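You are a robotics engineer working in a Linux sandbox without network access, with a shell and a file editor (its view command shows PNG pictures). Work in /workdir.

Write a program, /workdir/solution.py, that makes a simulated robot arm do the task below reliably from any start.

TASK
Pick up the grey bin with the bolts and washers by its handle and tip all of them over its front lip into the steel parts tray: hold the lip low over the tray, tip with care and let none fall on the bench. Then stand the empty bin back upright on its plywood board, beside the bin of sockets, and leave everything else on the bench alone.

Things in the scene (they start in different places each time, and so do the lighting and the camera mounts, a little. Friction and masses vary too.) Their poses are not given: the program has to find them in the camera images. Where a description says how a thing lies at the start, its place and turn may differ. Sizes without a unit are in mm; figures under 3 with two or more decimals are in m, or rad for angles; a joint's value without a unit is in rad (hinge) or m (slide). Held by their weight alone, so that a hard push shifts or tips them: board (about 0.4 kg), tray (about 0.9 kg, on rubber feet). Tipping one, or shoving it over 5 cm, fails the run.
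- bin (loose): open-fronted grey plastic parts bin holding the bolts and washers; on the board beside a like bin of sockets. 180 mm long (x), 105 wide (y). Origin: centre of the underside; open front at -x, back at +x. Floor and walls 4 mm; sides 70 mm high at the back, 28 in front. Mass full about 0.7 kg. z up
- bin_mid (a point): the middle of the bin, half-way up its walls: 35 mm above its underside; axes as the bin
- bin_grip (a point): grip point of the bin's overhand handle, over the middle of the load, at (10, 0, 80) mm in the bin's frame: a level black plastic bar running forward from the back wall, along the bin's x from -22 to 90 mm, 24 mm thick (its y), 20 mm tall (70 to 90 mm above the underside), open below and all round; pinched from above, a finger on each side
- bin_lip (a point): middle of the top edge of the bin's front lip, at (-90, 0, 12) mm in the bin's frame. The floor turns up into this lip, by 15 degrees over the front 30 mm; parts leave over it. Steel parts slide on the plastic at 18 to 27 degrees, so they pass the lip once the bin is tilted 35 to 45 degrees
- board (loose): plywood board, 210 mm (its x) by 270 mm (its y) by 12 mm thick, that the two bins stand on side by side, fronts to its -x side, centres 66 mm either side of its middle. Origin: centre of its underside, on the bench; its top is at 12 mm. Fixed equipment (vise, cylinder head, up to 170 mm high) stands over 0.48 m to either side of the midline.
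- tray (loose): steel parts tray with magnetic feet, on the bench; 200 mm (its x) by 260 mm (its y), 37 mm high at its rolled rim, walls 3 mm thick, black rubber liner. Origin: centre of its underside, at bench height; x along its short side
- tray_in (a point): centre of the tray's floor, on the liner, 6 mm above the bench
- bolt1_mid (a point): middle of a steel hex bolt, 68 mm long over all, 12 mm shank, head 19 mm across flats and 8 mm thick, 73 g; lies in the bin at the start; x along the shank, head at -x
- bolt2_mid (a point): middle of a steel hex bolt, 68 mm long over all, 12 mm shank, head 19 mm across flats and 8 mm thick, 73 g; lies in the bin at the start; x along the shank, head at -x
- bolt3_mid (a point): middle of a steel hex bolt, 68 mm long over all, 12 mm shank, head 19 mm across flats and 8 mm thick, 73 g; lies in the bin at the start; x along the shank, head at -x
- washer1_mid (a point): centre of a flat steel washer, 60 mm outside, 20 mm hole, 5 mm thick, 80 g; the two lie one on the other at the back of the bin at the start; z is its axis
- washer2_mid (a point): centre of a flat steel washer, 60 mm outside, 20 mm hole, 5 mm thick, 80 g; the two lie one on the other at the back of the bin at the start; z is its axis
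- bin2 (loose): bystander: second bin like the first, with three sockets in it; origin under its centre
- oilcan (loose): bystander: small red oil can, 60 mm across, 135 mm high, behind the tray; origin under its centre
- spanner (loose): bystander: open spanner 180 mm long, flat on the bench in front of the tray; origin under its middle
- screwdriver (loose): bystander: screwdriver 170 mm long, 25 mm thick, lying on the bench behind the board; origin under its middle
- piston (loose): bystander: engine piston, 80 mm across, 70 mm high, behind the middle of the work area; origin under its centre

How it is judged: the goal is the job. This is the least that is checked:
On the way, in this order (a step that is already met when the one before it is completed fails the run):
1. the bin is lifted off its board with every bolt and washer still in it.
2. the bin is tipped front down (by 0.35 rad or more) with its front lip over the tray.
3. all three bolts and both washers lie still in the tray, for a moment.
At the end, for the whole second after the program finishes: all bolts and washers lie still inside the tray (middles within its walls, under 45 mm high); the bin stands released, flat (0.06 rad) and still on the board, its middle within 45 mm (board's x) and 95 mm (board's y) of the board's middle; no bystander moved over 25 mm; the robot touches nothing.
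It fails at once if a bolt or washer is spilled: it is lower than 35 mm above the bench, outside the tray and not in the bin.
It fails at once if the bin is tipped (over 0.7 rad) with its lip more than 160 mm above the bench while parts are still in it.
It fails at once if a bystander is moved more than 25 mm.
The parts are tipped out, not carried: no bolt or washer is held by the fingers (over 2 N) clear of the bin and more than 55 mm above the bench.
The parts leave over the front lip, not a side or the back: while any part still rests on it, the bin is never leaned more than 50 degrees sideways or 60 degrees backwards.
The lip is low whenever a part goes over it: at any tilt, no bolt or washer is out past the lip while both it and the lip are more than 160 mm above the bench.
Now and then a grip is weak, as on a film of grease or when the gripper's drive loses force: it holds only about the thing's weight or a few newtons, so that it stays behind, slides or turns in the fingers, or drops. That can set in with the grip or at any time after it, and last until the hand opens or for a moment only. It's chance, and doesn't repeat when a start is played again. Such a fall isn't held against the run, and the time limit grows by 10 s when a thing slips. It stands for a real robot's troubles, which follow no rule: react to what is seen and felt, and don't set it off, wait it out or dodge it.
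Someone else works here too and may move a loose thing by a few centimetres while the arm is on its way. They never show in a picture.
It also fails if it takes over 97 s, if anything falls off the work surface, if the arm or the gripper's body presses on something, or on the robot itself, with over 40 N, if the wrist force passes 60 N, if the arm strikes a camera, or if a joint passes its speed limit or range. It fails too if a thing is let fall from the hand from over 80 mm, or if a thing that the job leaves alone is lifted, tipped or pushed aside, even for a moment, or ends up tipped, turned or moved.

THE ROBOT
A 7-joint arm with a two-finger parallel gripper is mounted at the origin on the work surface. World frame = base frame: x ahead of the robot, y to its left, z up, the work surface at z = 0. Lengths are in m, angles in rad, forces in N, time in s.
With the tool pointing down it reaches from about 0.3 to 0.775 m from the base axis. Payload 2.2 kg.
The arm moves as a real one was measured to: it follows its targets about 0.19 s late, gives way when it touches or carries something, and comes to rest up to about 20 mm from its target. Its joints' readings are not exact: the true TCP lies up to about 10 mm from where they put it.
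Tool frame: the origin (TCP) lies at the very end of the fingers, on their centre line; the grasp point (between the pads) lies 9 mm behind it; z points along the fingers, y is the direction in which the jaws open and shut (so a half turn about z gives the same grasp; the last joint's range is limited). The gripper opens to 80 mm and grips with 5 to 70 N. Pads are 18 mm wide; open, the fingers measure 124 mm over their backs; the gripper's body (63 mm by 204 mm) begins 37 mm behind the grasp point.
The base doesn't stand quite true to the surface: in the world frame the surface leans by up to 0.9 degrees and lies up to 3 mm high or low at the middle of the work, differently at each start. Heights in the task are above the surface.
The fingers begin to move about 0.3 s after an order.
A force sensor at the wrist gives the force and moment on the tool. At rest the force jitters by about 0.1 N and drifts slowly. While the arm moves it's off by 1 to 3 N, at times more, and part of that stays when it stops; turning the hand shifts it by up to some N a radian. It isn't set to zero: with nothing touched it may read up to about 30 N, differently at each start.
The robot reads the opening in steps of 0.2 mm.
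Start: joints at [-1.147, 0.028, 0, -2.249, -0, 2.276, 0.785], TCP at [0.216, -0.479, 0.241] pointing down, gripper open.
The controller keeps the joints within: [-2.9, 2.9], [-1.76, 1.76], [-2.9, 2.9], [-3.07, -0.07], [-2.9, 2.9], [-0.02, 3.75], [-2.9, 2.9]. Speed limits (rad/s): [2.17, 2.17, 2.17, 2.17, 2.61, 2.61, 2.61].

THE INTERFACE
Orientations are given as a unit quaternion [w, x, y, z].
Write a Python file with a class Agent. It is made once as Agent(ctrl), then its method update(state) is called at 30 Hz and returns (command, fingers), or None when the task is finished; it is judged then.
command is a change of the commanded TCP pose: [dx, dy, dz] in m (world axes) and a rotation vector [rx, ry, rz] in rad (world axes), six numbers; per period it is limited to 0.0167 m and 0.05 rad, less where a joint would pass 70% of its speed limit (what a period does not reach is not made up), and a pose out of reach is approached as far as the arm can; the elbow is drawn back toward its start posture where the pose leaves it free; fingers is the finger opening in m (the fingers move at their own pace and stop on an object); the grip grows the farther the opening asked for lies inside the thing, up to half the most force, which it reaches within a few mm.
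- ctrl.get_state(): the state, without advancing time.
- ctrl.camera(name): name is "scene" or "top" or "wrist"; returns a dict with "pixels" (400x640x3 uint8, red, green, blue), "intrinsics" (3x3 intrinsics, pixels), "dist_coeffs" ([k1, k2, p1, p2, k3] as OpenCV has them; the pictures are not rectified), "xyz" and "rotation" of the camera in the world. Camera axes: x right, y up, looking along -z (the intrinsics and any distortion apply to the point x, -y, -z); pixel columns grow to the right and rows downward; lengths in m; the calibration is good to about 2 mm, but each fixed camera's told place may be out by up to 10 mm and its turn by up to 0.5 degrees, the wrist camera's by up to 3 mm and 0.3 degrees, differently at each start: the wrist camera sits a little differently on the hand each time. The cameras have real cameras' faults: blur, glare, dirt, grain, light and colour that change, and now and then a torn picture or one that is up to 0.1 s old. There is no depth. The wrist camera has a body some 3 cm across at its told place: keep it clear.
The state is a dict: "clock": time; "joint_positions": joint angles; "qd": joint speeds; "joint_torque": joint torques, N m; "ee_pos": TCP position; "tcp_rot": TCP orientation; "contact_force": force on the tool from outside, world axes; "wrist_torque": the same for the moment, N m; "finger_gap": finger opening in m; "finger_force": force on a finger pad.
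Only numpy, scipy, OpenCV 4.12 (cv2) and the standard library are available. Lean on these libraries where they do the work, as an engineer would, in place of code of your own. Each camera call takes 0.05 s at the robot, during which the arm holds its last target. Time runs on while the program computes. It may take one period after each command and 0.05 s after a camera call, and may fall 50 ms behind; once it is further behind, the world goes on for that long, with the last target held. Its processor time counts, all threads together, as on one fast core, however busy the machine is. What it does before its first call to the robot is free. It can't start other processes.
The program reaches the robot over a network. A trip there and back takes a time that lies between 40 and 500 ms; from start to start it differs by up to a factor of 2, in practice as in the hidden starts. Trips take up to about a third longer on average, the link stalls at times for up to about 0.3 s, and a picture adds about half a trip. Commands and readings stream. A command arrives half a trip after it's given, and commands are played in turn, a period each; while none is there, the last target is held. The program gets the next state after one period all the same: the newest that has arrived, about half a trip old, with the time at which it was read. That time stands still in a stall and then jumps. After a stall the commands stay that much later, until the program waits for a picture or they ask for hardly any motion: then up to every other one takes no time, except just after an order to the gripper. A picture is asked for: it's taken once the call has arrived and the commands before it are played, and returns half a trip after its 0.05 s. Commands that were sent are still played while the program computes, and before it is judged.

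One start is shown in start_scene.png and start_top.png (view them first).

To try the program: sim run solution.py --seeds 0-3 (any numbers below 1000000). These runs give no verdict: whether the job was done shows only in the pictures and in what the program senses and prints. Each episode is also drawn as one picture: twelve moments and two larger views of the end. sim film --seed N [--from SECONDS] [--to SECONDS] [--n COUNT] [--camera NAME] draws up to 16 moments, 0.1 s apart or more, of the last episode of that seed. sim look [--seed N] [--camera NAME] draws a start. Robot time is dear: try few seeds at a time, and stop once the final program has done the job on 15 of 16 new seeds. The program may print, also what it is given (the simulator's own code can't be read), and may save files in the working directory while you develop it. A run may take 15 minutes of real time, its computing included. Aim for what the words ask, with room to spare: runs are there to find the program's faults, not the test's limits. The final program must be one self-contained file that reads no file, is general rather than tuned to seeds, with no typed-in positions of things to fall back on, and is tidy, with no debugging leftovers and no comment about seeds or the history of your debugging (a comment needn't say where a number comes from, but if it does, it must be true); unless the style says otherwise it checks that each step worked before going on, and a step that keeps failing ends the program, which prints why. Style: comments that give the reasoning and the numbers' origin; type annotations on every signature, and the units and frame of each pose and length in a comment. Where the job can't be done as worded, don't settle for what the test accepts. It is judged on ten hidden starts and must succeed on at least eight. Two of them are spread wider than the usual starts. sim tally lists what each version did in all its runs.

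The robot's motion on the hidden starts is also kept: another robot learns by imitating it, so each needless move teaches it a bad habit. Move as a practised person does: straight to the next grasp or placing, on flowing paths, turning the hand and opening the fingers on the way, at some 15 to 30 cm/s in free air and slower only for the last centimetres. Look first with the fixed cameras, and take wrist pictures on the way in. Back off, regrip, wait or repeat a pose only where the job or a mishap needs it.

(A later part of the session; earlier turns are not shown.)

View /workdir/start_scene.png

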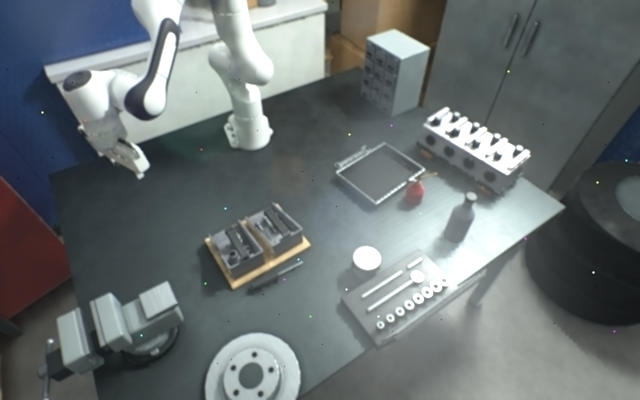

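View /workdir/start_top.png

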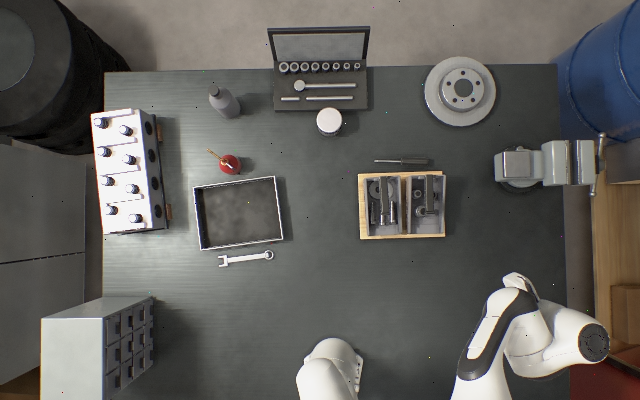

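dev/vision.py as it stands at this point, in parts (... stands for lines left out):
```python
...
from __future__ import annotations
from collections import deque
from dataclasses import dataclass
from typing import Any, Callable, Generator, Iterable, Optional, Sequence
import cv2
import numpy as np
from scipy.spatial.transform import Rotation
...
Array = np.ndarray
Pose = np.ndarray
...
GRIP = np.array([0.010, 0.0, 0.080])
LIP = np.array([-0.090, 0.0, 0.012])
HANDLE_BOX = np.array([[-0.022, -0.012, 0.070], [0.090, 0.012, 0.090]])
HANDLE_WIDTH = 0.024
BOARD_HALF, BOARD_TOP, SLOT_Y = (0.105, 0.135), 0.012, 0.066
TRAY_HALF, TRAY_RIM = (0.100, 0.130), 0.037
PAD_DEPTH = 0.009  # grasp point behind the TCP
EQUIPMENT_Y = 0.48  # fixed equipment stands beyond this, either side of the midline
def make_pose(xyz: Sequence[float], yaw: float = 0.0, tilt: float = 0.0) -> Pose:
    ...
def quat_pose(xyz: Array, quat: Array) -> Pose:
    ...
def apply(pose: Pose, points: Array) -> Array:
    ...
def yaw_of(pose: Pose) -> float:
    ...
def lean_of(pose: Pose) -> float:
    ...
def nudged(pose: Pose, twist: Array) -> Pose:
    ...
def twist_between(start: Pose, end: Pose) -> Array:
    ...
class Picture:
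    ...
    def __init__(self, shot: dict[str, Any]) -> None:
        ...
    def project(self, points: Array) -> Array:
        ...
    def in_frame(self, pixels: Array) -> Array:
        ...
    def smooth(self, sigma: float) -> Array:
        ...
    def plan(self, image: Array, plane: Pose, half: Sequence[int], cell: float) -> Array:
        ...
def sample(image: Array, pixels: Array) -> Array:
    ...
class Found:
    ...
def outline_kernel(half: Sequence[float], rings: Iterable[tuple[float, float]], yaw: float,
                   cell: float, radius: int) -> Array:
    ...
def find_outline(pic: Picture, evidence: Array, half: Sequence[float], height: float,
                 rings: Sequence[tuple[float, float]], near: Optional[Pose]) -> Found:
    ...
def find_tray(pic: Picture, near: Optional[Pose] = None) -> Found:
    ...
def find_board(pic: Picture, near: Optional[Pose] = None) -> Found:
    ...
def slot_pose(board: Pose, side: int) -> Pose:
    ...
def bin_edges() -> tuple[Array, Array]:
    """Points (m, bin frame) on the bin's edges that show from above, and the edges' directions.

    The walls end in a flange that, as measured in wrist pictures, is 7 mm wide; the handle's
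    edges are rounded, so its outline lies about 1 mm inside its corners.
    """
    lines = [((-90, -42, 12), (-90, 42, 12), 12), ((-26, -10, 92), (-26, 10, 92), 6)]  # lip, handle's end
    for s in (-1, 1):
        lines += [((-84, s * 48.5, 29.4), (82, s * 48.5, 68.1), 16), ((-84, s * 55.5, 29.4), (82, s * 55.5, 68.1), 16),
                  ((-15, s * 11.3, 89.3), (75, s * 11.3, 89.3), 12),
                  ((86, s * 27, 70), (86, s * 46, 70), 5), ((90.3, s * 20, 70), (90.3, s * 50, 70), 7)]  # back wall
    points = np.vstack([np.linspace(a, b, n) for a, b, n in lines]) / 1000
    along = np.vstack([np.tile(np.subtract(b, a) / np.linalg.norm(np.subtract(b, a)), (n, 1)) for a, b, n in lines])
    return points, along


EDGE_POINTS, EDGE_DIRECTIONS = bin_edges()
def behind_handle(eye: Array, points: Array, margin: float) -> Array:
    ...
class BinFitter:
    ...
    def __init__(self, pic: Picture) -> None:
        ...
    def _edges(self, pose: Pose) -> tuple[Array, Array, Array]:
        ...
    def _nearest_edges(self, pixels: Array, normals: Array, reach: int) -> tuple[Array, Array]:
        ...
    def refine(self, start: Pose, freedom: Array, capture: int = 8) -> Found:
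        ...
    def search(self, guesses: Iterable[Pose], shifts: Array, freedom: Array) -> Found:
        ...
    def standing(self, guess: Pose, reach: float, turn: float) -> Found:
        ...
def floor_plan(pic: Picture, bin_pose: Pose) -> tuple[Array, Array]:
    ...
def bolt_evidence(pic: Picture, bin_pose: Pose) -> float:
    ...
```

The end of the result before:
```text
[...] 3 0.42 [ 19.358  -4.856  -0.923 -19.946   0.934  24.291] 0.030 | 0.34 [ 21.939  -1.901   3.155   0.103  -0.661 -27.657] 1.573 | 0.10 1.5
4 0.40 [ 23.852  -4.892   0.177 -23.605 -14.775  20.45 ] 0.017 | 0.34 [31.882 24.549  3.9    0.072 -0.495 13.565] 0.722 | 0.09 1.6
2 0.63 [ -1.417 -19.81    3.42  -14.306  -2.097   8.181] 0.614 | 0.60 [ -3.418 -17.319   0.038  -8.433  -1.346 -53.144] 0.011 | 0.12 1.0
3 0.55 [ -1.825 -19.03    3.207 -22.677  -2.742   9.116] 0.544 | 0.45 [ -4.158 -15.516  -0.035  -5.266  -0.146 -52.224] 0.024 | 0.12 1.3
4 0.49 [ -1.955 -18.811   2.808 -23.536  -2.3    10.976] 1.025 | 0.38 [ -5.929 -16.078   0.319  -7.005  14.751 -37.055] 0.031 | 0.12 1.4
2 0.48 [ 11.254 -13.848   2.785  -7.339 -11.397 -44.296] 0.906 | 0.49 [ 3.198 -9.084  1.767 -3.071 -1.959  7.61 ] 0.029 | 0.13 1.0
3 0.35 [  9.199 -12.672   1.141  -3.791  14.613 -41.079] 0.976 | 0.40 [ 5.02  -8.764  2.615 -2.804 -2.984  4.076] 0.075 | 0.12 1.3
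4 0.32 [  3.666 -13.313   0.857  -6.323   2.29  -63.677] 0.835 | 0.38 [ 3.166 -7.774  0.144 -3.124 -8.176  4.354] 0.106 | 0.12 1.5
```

```bash
cd /workdir; python3 - <<'E'
s=open('dev/vision.py').read()
s=s.replace("((-26, -10, 92), (-26, 10, 92), 6)]  # lip, handle's end","((-26, -10, 92), (-26, 10, 92), 6),  # lip, handle's cap\n             ((-20, -9, 90), (-20, 9, 90), 4)]")
s=s.replace("""((90.3, s * 20, 70), (90.3, s * 50, 70), 7)]  # back wall""","""((90.3, s * 20, 70), (90.3, s * 50, 70), 7),
                  ((78, s * 16, 69), (78, s * 22, 69), 3), ((-90, s * 50, 28), (-90, s * 53, 28), 2)]""")
open('dev/vision.py','w').write(s)
E
OMP_NUM_THREADS=1 OPENBLAS_NUM_THREADS=1 python3 dev/t1.py | sed -n 21,44p
cat > dev/control.py <<'E'


# -------------------------------------------------------------------- motion
PERIOD = 1 / 30
LAG = 0.31
Command = tuple[Array, float]
Steps = Generator[Command, None, Any]
TOOL_IN_GRIP = make_pose((0, 0, -PAD_DEPTH)) @ np.diag([1.0, -1.0, -1.0, 1.0])
OPEN, SHUT = 0.066, 0.010


class Failure(Exception):
    pass


class Slip(Exception):
    pass


@dataclass
class Leg:
    to: Array
    speed: float = 0.22
    tilt_rate: float = 0.5
    after: float = 1.0


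def station(pose: Pose) -> Array:
    return np.r_[apply(pose, GRIP), yaw_of(pose), np.arcsin(pose[2, 0])]


def up(height: float) -> Array:
    return np.array([0.0, 0.0, height, 0.0, 0.0])


def tool_pose(place: Array) -> Pose:
    return make_pose(place[:3], *place[3:]) @ TOOL_IN_GRIP


class Arm:
    def __init__(self, state: dict[str, Any]) -> None:
        self.state = state
        self.sent = self.tool
        grip = self.sent @ np.linalg.inv(TOOL_IN_GRIP)
        self.place = np.r_[grip[:3, 3], yaw_of(grip), np.arcsin(grip[2, 0])]
        self.trim = np.zeros(6)
        self.fingers = state["finger_gap"]
        self.history = deque([(state["clock"] - 1, *self.place)], maxlen=40)
        self.forces = deque(maxlen=5)

    def sense(self, state):
        self.state = state
        self.forces.append(state["contact_force"])

    @property
    def force(self):
        return np.mean(self.forces, axis=0)

    @property
    def tool(self) -> Pose:
        return quat_pose(self.state["ee_pos"], self.state["tcp_rot"])

    def step(self, place: Array, trim: bool = True) -> Command:
        now = self.state["clock"]
        self.history.append((now, *place))
        if trim:
            past = np.array(self.history)
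            early, due, late = np.array([np.interp(now - LAG + np.array([-0.15, 0, 0.15]), past[:, 0], column) for column in past.T[1:]]).T
            pace = np.linalg.norm((late - early) / 0.3 / np.array([0.05, 0.05, 0.05, 0.2, 0.2]))
            self.trim += 1.2 * PERIOD / (1 + pace ** 2) * twist_between(self.tool, tool_pose(due))
            limit = np.repeat([0.03, 0.06], 3)
            self.trim = np.clip(self.trim, -limit, limit)
        self.place = place
        command = twist_between(self.sent, nudged(tool_pose(place), self.trim))
        command /= max(1.0, np.linalg.norm(command[:3]) / 0.015, np.linalg.norm(command[3:]) / 0.045)
        self.sent = nudged(self.sent, command)
        return command, self.fingers

    def move(self, *legs: Leg, stop: Callable[[], bool] = lambda: False, trim: bool = True) -> Steps:
        origin = last = self.place
        plan, start, duration = [], 0.0, 0.0
        for leg in legs:
            change, last = leg.to - last, leg.to
            start += leg.after * duration
            distance = np.linalg.norm(change[:3])
            duration = max(distance / leg.speed, 1.8 * distance ** 0.5, abs(change[3]) / 0.7, abs(change[4]) / leg.tilt_rate, 0.2)
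            plan.append((start, duration, change))
        for t in np.arange(PERIOD, max(s + d for s, d, _ in plan) + PERIOD, PERIOD):
            if stop():
                return False
            shares = [np.clip((t - s) / d, 0, 1) for s, d, _ in plan]
            yield self.step(origin + sum(u * u * (3 - 2 * u) * c for u, (_, _, c) in zip(shares, plan)), trim)
        return True

    def wait(self, seconds: float, stop: Callable[[], bool] = lambda: False, trim: bool = True) -> Steps:
        for _ in range(round(seconds / PERIOD)):
            if stop():
                return False
            yield self.step(self.place, trim)
        return True


class Agent:
    def __init__(self, ctrl):
        self.ctrl = ctrl
        self.arm = Arm(ctrl.get_state())
        self.steps = self.job()

    def update(self, state):
        self.arm.sense(state)
        return next(self.steps, None)

    def look(self, name):
        return Picture(self.ctrl.camera(name))

    def say(self, *a):
        print('%.2f' % self.arm.state['clock'], *a)

    def job(self):
        arm = self.arm
        top, scene = self.look('top'), self.look('scene')
        board, tray = find_board(top), find_tray(top)
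        tray2 = find_tray(scene, tray.pose)
        ev = {k: bolt_evidence(top, slot_pose(board.pose, k)) for k in (1, -1)}
        side = max(ev, key=ev.get)
        self.say('board', station(board.pose), board.score, 'tray', station(tray.pose), tray.score, ev)
        guess = slot_pose(board.pose, side)
        arm.fingers = OPEN
        yield from arm.move(Leg(station(guess @ make_pose((0.015, 0, 0.125))), speed=0.24))
        pic = self.look('wrist')
        fit = BinFitter(pic).standing(guess, 0.051, 0.24)
        self.say('bin', fit.score, twist_between(guess, fit.pose), bolt_evidence(pic, fit.pose))
        home = station(fit.pose) * (1, 1, 1, 1, 0)
        yield from arm.move(Leg(home + up(0.06)), Leg(home, speed=0.08, after=0.5))
        yield from arm.wait(0.2)
        arm.fingers = SHUT
        yield from arm.wait(0.2)
        self.look('top')
        yield from arm.wait(1.5, stop=lambda: arm.state['finger_force'] > 15, trim=False)
        self.say('shut', arm.state['finger_gap'], arm.state['finger_force'], twist_between(tool_pose(home), arm.tool))
        self.look('wrist')
        xy = (tray.pose[:2, 3] + tray2.pose[:2, 3]) / 2
        az = np.arctan2(xy[1], xy[0])
        yaw = np.clip(yaw_of(tray.pose) + np.pi / 2, az + 1.0, az + 1.75)
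        bench = home[2] - 0.092
        over = np.r_[xy + 0.04 * np.array([np.cos(yaw), np.sin(yaw)]), bench + 0.21, yaw, 0]
        yield from arm.move(Leg(home + up(0.118)), Leg(over, after=0.55))
        self.say('over')
        self.look('scene'); self.look('top'); self.look('wrist')
        low = over + up(-0.042)
        tilt = lambda a: np.array([0, 0, 0, 0, a])
        yield from arm.move(Leg(low + tilt(0.35), tilt_rate=0.4), Leg(low + tilt(1.0), tilt_rate=0.22, after=0.55), Leg(low + tilt(1.0) + up(0.035), speed=0.05, after=0.9))
        self.say('poured')
        self.look('wrist'); self.look('top')
        yield from arm.move(Leg(over, tilt_rate=0.55), Leg(home + up(0.118), after=0.6), Leg(home + up(0.015), after=0.85))
        self.look('wrist')
        self.say('above')
        yield from arm.move(Leg(home + up(-0.006), speed=0.025), trim=False)
        yield from arm.wait(0.3, trim=False)
        self.say('down')
        arm.fingers = OPEN
        yield from arm.wait(1.5, stop=lambda: arm.state['finger_gap'] > 0.04, trim=False)
        yield from arm.move(Leg(home + up(0.12)))
        self.look('wrist')
E
cat > dev/logger.py <<'E'


import pickle, os, traceback
np.set_printoptions(precision=3, suppress=True, linewidth=200)
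class _Ctrl:
    def __init__(s, c): s.c = c; s.pics = []
    def get_state(s): return s.c.get_state()
    def camera(s, n):
        d = s.c.camera(n); s.pics.append((n, d, s.c.get_state())); return d
_Agent = Agent
class Agent(_Agent):
    def __init__(s, c):
        s.rec = _Ctrl(c); s.log = []
        super().__init__(s.rec)
        s.id = '%05d' % (abs(c.get_state()['contact_force'][0]) * 1e7 % 1e5); print('id', s.id)
    def dump(s): pickle.dump(dict(log=s.log, pics=s.rec.pics), open(f'/workdir/data/r{s.id}.pkl', 'wb'))
    def update(s, st):
        try: out = super().update(st)
        except Exception: traceback.print_exc(); s.dump(); raise
        s.log.append((st, s.arm.place.copy(), s.arm.trim.copy(), s.arm.fingers))
        if out is None: s.dump()
        return out
E
cat > dev/build.sh <<'E'
cd /workdir; cat dev/vision.py dev/control.py > solution.py; cat solution.py dev/logger.py > dev/logged.py
E
sh dev/build.sh; time sim run dev/logged.py --seeds 0-3
```

```text
2 0.59 [  4.545  -8.048   0.767  -2.097 -10.617 -20.539] 0.189 | 0.56 [  7.373  -3.77   -1.863  -1.462  -1.017 -46.008] 0.894 | 0.11 0.8
3 0.51 [  3.629  -7.863   1.38   -8.491 -14.042 -19.445] 0.027 | 0.46 [  6.886  -4.452   1.037  -5.663 -15.749 -50.583] 1.087 | 0.10 1.0
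4 0.49 [  2.767  -7.84    1.418 -11.549  -4.759 -21.009] 0.025 | 0.45 [  6.372  -4.17    0.729  -6.518 -12.372 -50.819] 1.155 | 0.10 1.2
2 0.50 [ 16.706 -11.945   2.813 -10.551  -9.9    22.167] 0.114 | 0.57 [  9.016 -10.957  -1.179   2.203  -5.823  58.046] 0.750 | 0.11 1.3
3 0.39 [  8.506 -13.565   1.536 -18.304  -3.467  23.94 ] 0.152 | 0.40 [  6.362 -11.906   0.253  -4.697 -11.444  54.075] 0.965 | 0.10 1.6
4 0.40 [  9.047 -12.924   0.896 -13.488   1.283  27.771] 0.256 | 0.43 [  6.563 -11.839   0.447  -4.982 -18.263  52.471] 1.158 | 0.09 1.6
2 0.49 [ 10.506  11.405   4.95   10.358  -0.865 -22.495] 0.006 | 0.43 [ 14.233   6.976   3.443  -9.234 -12.107 -34.724] 0.772 | 0.10 1.3
3 0.43 [  5.964  11.512   4.742  11.295  -0.858 -19.495] 0.005 | 0.34 [  4.329   7.686   2.658  -3.287  -3.884 -37.19 ] 0.674 | 0.09 1.3
4 0.46 [ 12.025  11.976   6.     20.378 -12.668 -20.175] 0.020 | 0.34 [  6.251  -1.889  -4.971   7.641  -1.425 -37.699] 1.130 | 0.10 1.4
2 0.54 [ 7.804 -6.077  1.081 -2.89  -3.488 14.979] 1.251 | 0.37 [  9.664  -8.249   0.316  -9.343   0.939 -29.327] 0.023 | 0.11 1.6
3 0.48 [ 7.428 -5.368  1.656 -6.17  -5.669 17.536] 0.963 | 0.35 [ 17.879  -3.089  11.602  -0.074  -1.361 -35.458] 0.019 | 0.10 1.6
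4 0.47 [  7.146  -5.309   1.628 -11.422  -4.505  15.837] 1.196 | 0.33 [ 17.562  -2.949  10.844  -0.386  -1.196 -34.249] 0.028 | 0.09 1.7
2 0.50 [  1.063 -10.25   -0.63   -5.974  -4.139 -33.388] 0.161 | 0.58 [  2.83   -9.331  -0.829  -5.107  -9.571 -11.152] 1.342 | 0.11 1.1
3 0.50 [  0.854  -9.459  -0.259  -6.33   -4.765 -31.474] 0.053 | 0.42 [ 1.457 -8.905  0.131 -9.549  1.405 -7.081] 1.355 | 0.11 1.4
4 0.49 [  0.716  -9.317  -0.596 -10.014  -3.723 -32.527] 0.040 | 0.38 [  2.167  -8.77    0.632 -10.     -6.072 -11.855] 1.690 | 0.10 1.5
2 0.53 [ 18.245  -5.213  -2.506  -8.782 -13.041  24.706] 0.042 | 0.38 [ 18.736  -3.342   0.088   3.004 -16.77  -17.255] 1.349 | 0.10 1.3
3 0.39 [ 19.566  -4.889  -0.676 -20.124   1.21   23.641] 0.032 | 0.34 [ 22.317  -1.445   3.857   0.8    -1.439 -26.254] 1.561 | 0.09 1.5
4 0.36 [ 19.722  -4.538  -0.453 -16.118   1.27   16.774] 0.022 | 0.33 [31.868 24.545  3.889  0.072 -0.493 13.588] 0.717 | 0.09 1.6
2 0.60 [ -1.412 -19.861   3.276 -14.86   -1.805   7.923] 0.618 | 0.57 [ -3.455 -17.291  -0.035  -8.406  -0.881 -52.683] 0.011 | 0.12 1.0
3 0.53 [ -1.878 -19.037   3.147 -23.277  -2.063   9.516] 0.550 | 0.43 [ -4.148 -15.511  -0.036  -5.33   -0.067 -52.308] 0.024 | 0.11 1.3
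4 0.48 [ -1.895 -18.8     2.968 -23.601  -3.235  10.555] 1.026 | 0.36 [ -4.351 -15.22    0.068  -6.322   0.492 -52.831] 0.030 | 0.11 1.4
2 0.48 [ 11.255 -13.865   2.638  -9.301 -11.943 -44.105] 0.908 | 0.45 [  4.945 -10.671   4.339  -7.437   6.607  11.396] 0.017 | 0.12 1.0
3 0.32 [  9.877 -12.544   0.62   -1.669   2.27  -40.314] 0.942 | 0.37 [ 5.255 -8.887  2.798 -3.647 -1.389  3.824] 0.087 | 0.11 1.3
4 0.33 [  9.769 -14.915   1.999 -17.464   7.844 -67.108] 0.884 | 0.35 [  3.37   -8.054   1.119  -1.027 -14.156   3.526] 0.098 | 0.11 1.5
seed 0: ran (22.17 s, 0.25 s of it while the program computed)
  peaks (forces smoothed over 0.04 s; joint_speed as a share of its limit): {'wrist_N': 9.78, 'joint_speed': 0.4}
  printed:
    id 28623
    0.00 board [ 0.516 -0.314  0.08  -0.21   0.   ] 0.6521809101104736 tray [0.574 0.213 0.08  0.11  0.   ] 0.8900613784790039 {1: 0.01314644142985344, -1: 0.32779404520988464}
    1.96 bin 0.35332806328270217 [ 0.001 -0.011  0.003 -0.005  0.003  0.051] 0.3828992247581482
    4.51 shut 0.023712 34.96879756450653 [ 0.     0.    -0.002  0.003  0.011  0.002]
    8.08 over
    12.77 poured
    17.54 above
    19.05 down
seed 1: ran (22.5 s, 0.25 s of it while the program computed)
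  peaks (forces smoothed over 0.04 s; joint_speed as a share of its limit): {'wrist_N': 9.89, 'joint_speed': 0.6}
  printed:
    id 40939
    0.00 board [0.538 0.304 0.08  0.19  0.   ] 0.6165406703948975 tray [ 0.438 -0.168  0.08  -0.04   0.   ] 0.9577837586402893 {1: 0.12109193950891495, -1: 0.004571068566292524}
    4.31 bin 0.4689051587366079 [ 0.019 -0.014  0.002  0.007  0.004 -0.035] 0.8033644556999207
    6.75 shut 0.023940000000000003 22.43697077035904 [ 0.001 -0.001 -0.004 -0.013  0.005 -0.002]
    9.61 over
    14.13 poured
    18.20 above
    19.63 down
seed 2: ran (21.23 s, 0.26 s of it while the program computed)
  peaks (forces smoothed over 0.04 s; joint_speed as a share of its limit): {'wrist_N': 9.74, 'joint_speed': 0.51}
  printed:
    id 90240
    0.00 board [ 0.506 -0.242  0.08  -0.18   0.   ] 0.7120324373245239 tray [ 0.56  0.27  0.08 -0.23  0.  ] 0.7905824184417725 {1: 1.0440164804458618, -1: 0.022621382027864456}
    2.46 bin 0.529428697542674 [-0.005 -0.01  -0.001 -0.007 -0.01   0.005] 0.5156345963478088
    4.93 shut 0.023712 35.02652049064636 [-0.001  0.001 -0.003  0.001  0.009  0.005]
    7.88 over
    12.47 poured
    16.73 above
    18.17 down
seed 3: ran (22.66 s, 0.25 s of it while the program computed)
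  peaks (forces smoothed over 0.04 s; joint_speed as a share of its limit): {'wrist_N': 9.2, 'joint_speed': 0.65}
  printed:
    id 86305
    0.00 board [0.558 0.268 0.08  0.03  0.   ] 0.6848220825195312 tray [ 0.416 -0.14   0.08  -0.17   0.   ] 0.9029359817504883 {1: 0.014793362468481064, -1: 0.5648830533027649}
    3.87 bin 0.4762373102219521 [ 0.003  0.003  0.003  0.    -0.005 -0.008] 0.7541428804397583
    6.46 shut 0.023940000000000003 26.52678519487381 [ 0.001 -0.001 -0.004 -0.013  0.007  0.014]
    9.11 over
    13.93 poured
    17.94 above
    19.58 down
seed 0 drawn, picture: /workdir/pics/film_32_0.png
seed 1 drawn, picture: /workdir/pics/film_32_1.png
seed 2 drawn, picture: /workdir/pics/film_32_2.png
seed 3 drawn, picture: /workdir/pics/film_32_3.png
4 run

real	0m43.528s
user	0m0.019s
sys	0m0.008s
```

View /workdir/pics/film_32_0.png

```bash
cd /workdir; python3 -c "import matplotlib" ; cat > dev/show.py <<'E'
import sys;sys.path.insert(0,'.')
from solution import *
import pickle
def plot(L,W=1900):
    t=np.array([l[0]['clock'] for l in L]);g=lambda k:np.array([l[0][k] for l in L])
    F=g('contact_force');M=g('wrist_torque');Rm=np.array([quat_pose(l[0]['ee_pos'],l[0]['tcp_rot'])[:3,:3] for l in L])
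    Mt=np.einsum('nji,nj->ni',Rm,M-M[0]);P=np.array([l[1] for l in L]);T=np.array([l[2] for l in L])
    rows=[('F',F-F[0],-10,6),('Mtool',Mt,-.7,.7),('gap,ff,tilt',np.c_[g('finger_gap')*1e3,g('finger_force'),P[:,4]*57.3],0,70),('z,ref,speed',np.c_[g('ee_pos')[:,2],P[:,2]-.009,np.r_[0,np.linalg.norm(np.diff(g('ee_pos'),axis=0),axis=1)/np.maximum(np.diff(t),.02)]],0,.4),('trim',T[:,:3]*1e3,-20,20)]
    out=[]
    for n,Y,a,b in rows:
        H=160;im=np.full((H,W,3),255,np.uint8)
        for s in range(int(t[-1])+1): x=int(s/t[-1]*W);cv2.line(im,(x,0),(x,H),(225,)*3);cv2.putText(im,str(s),(x,H-3),0,.35,(0,0,0))
        y=int(H*b/(b-a));cv2.line(im,(0,y),(W,y),(150,)*3);cv2.line(im,(0,0),(W,0),(0,)*3)
        for y,c in zip(Y.T,[(0,0,255),(0,160,0),(255,0,0)]): cv2.polylines(im,[np.c_[t/t[-1]*W,(b-y)/(b-a)*H].astype(np.int32)],False,c,1,cv2.LINE_AA)
        cv2.putText(im,f'{n} {a}..{b}',(3,14),0,.5,(0,0,0));out.append(im)
    return np.vstack(out)
if __name__=='__main__':
  if sys.argv[1]=='plot':
    cv2.imwrite('m.png',np.vstack([plot(pickle.load(open(f'data/r{i}.pkl','rb'))['log']) for i in sys.argv[2:]]))
  else:
    I=[]
    for i in sys.argv[2:]:
      for n,d,s in pickle.load(open(f'data/r{i}.pkl','rb'))['pics'][2:]:
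        im=d['pixels'][...,::-1].copy();cv2.putText(im,'%s %.1f'%(i,s['clock']),(5,20),0,.6,(0,255,0),2);I.append(im)
    while len(I)%3:I.append(I[0]*0)
    cv2.imwrite('m2.png',np.vstack([np.hstack(I[i:i+3]) for i in range(0,len(I),3)]))
E
python3 dev/show.py plot 28623 40939; python3 dev/show.py pics 28623
```

View /workdir/m.png

View /workdir/m2.png

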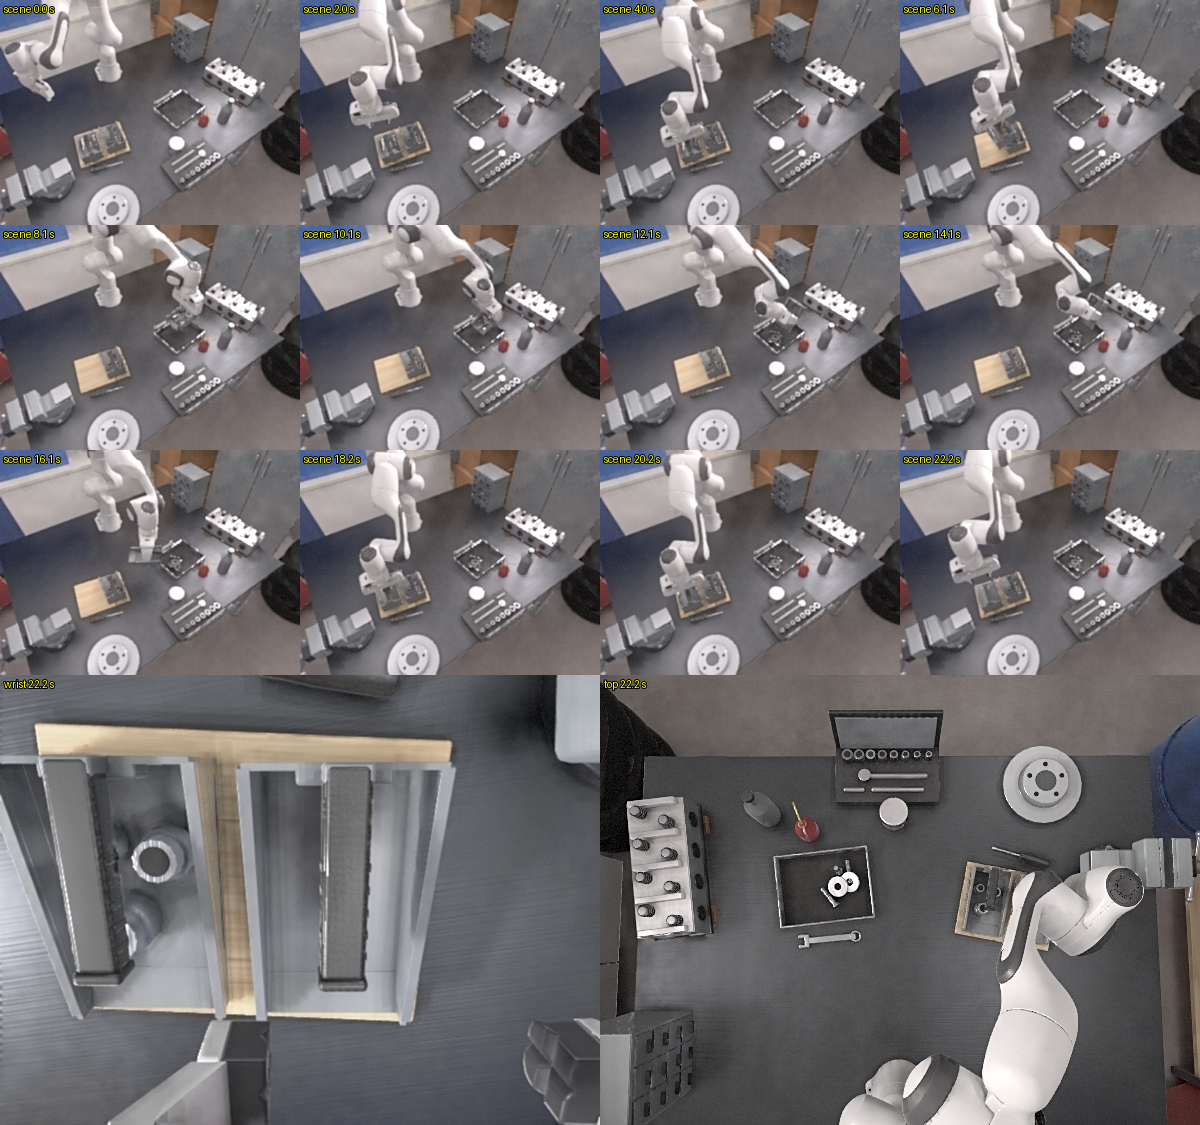

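```text
Traceback (most recent call last):
  File "<string>", line 1, in <module>
    import matplotlib
ModuleNotFoundError: No module named 'matplotlib'
```

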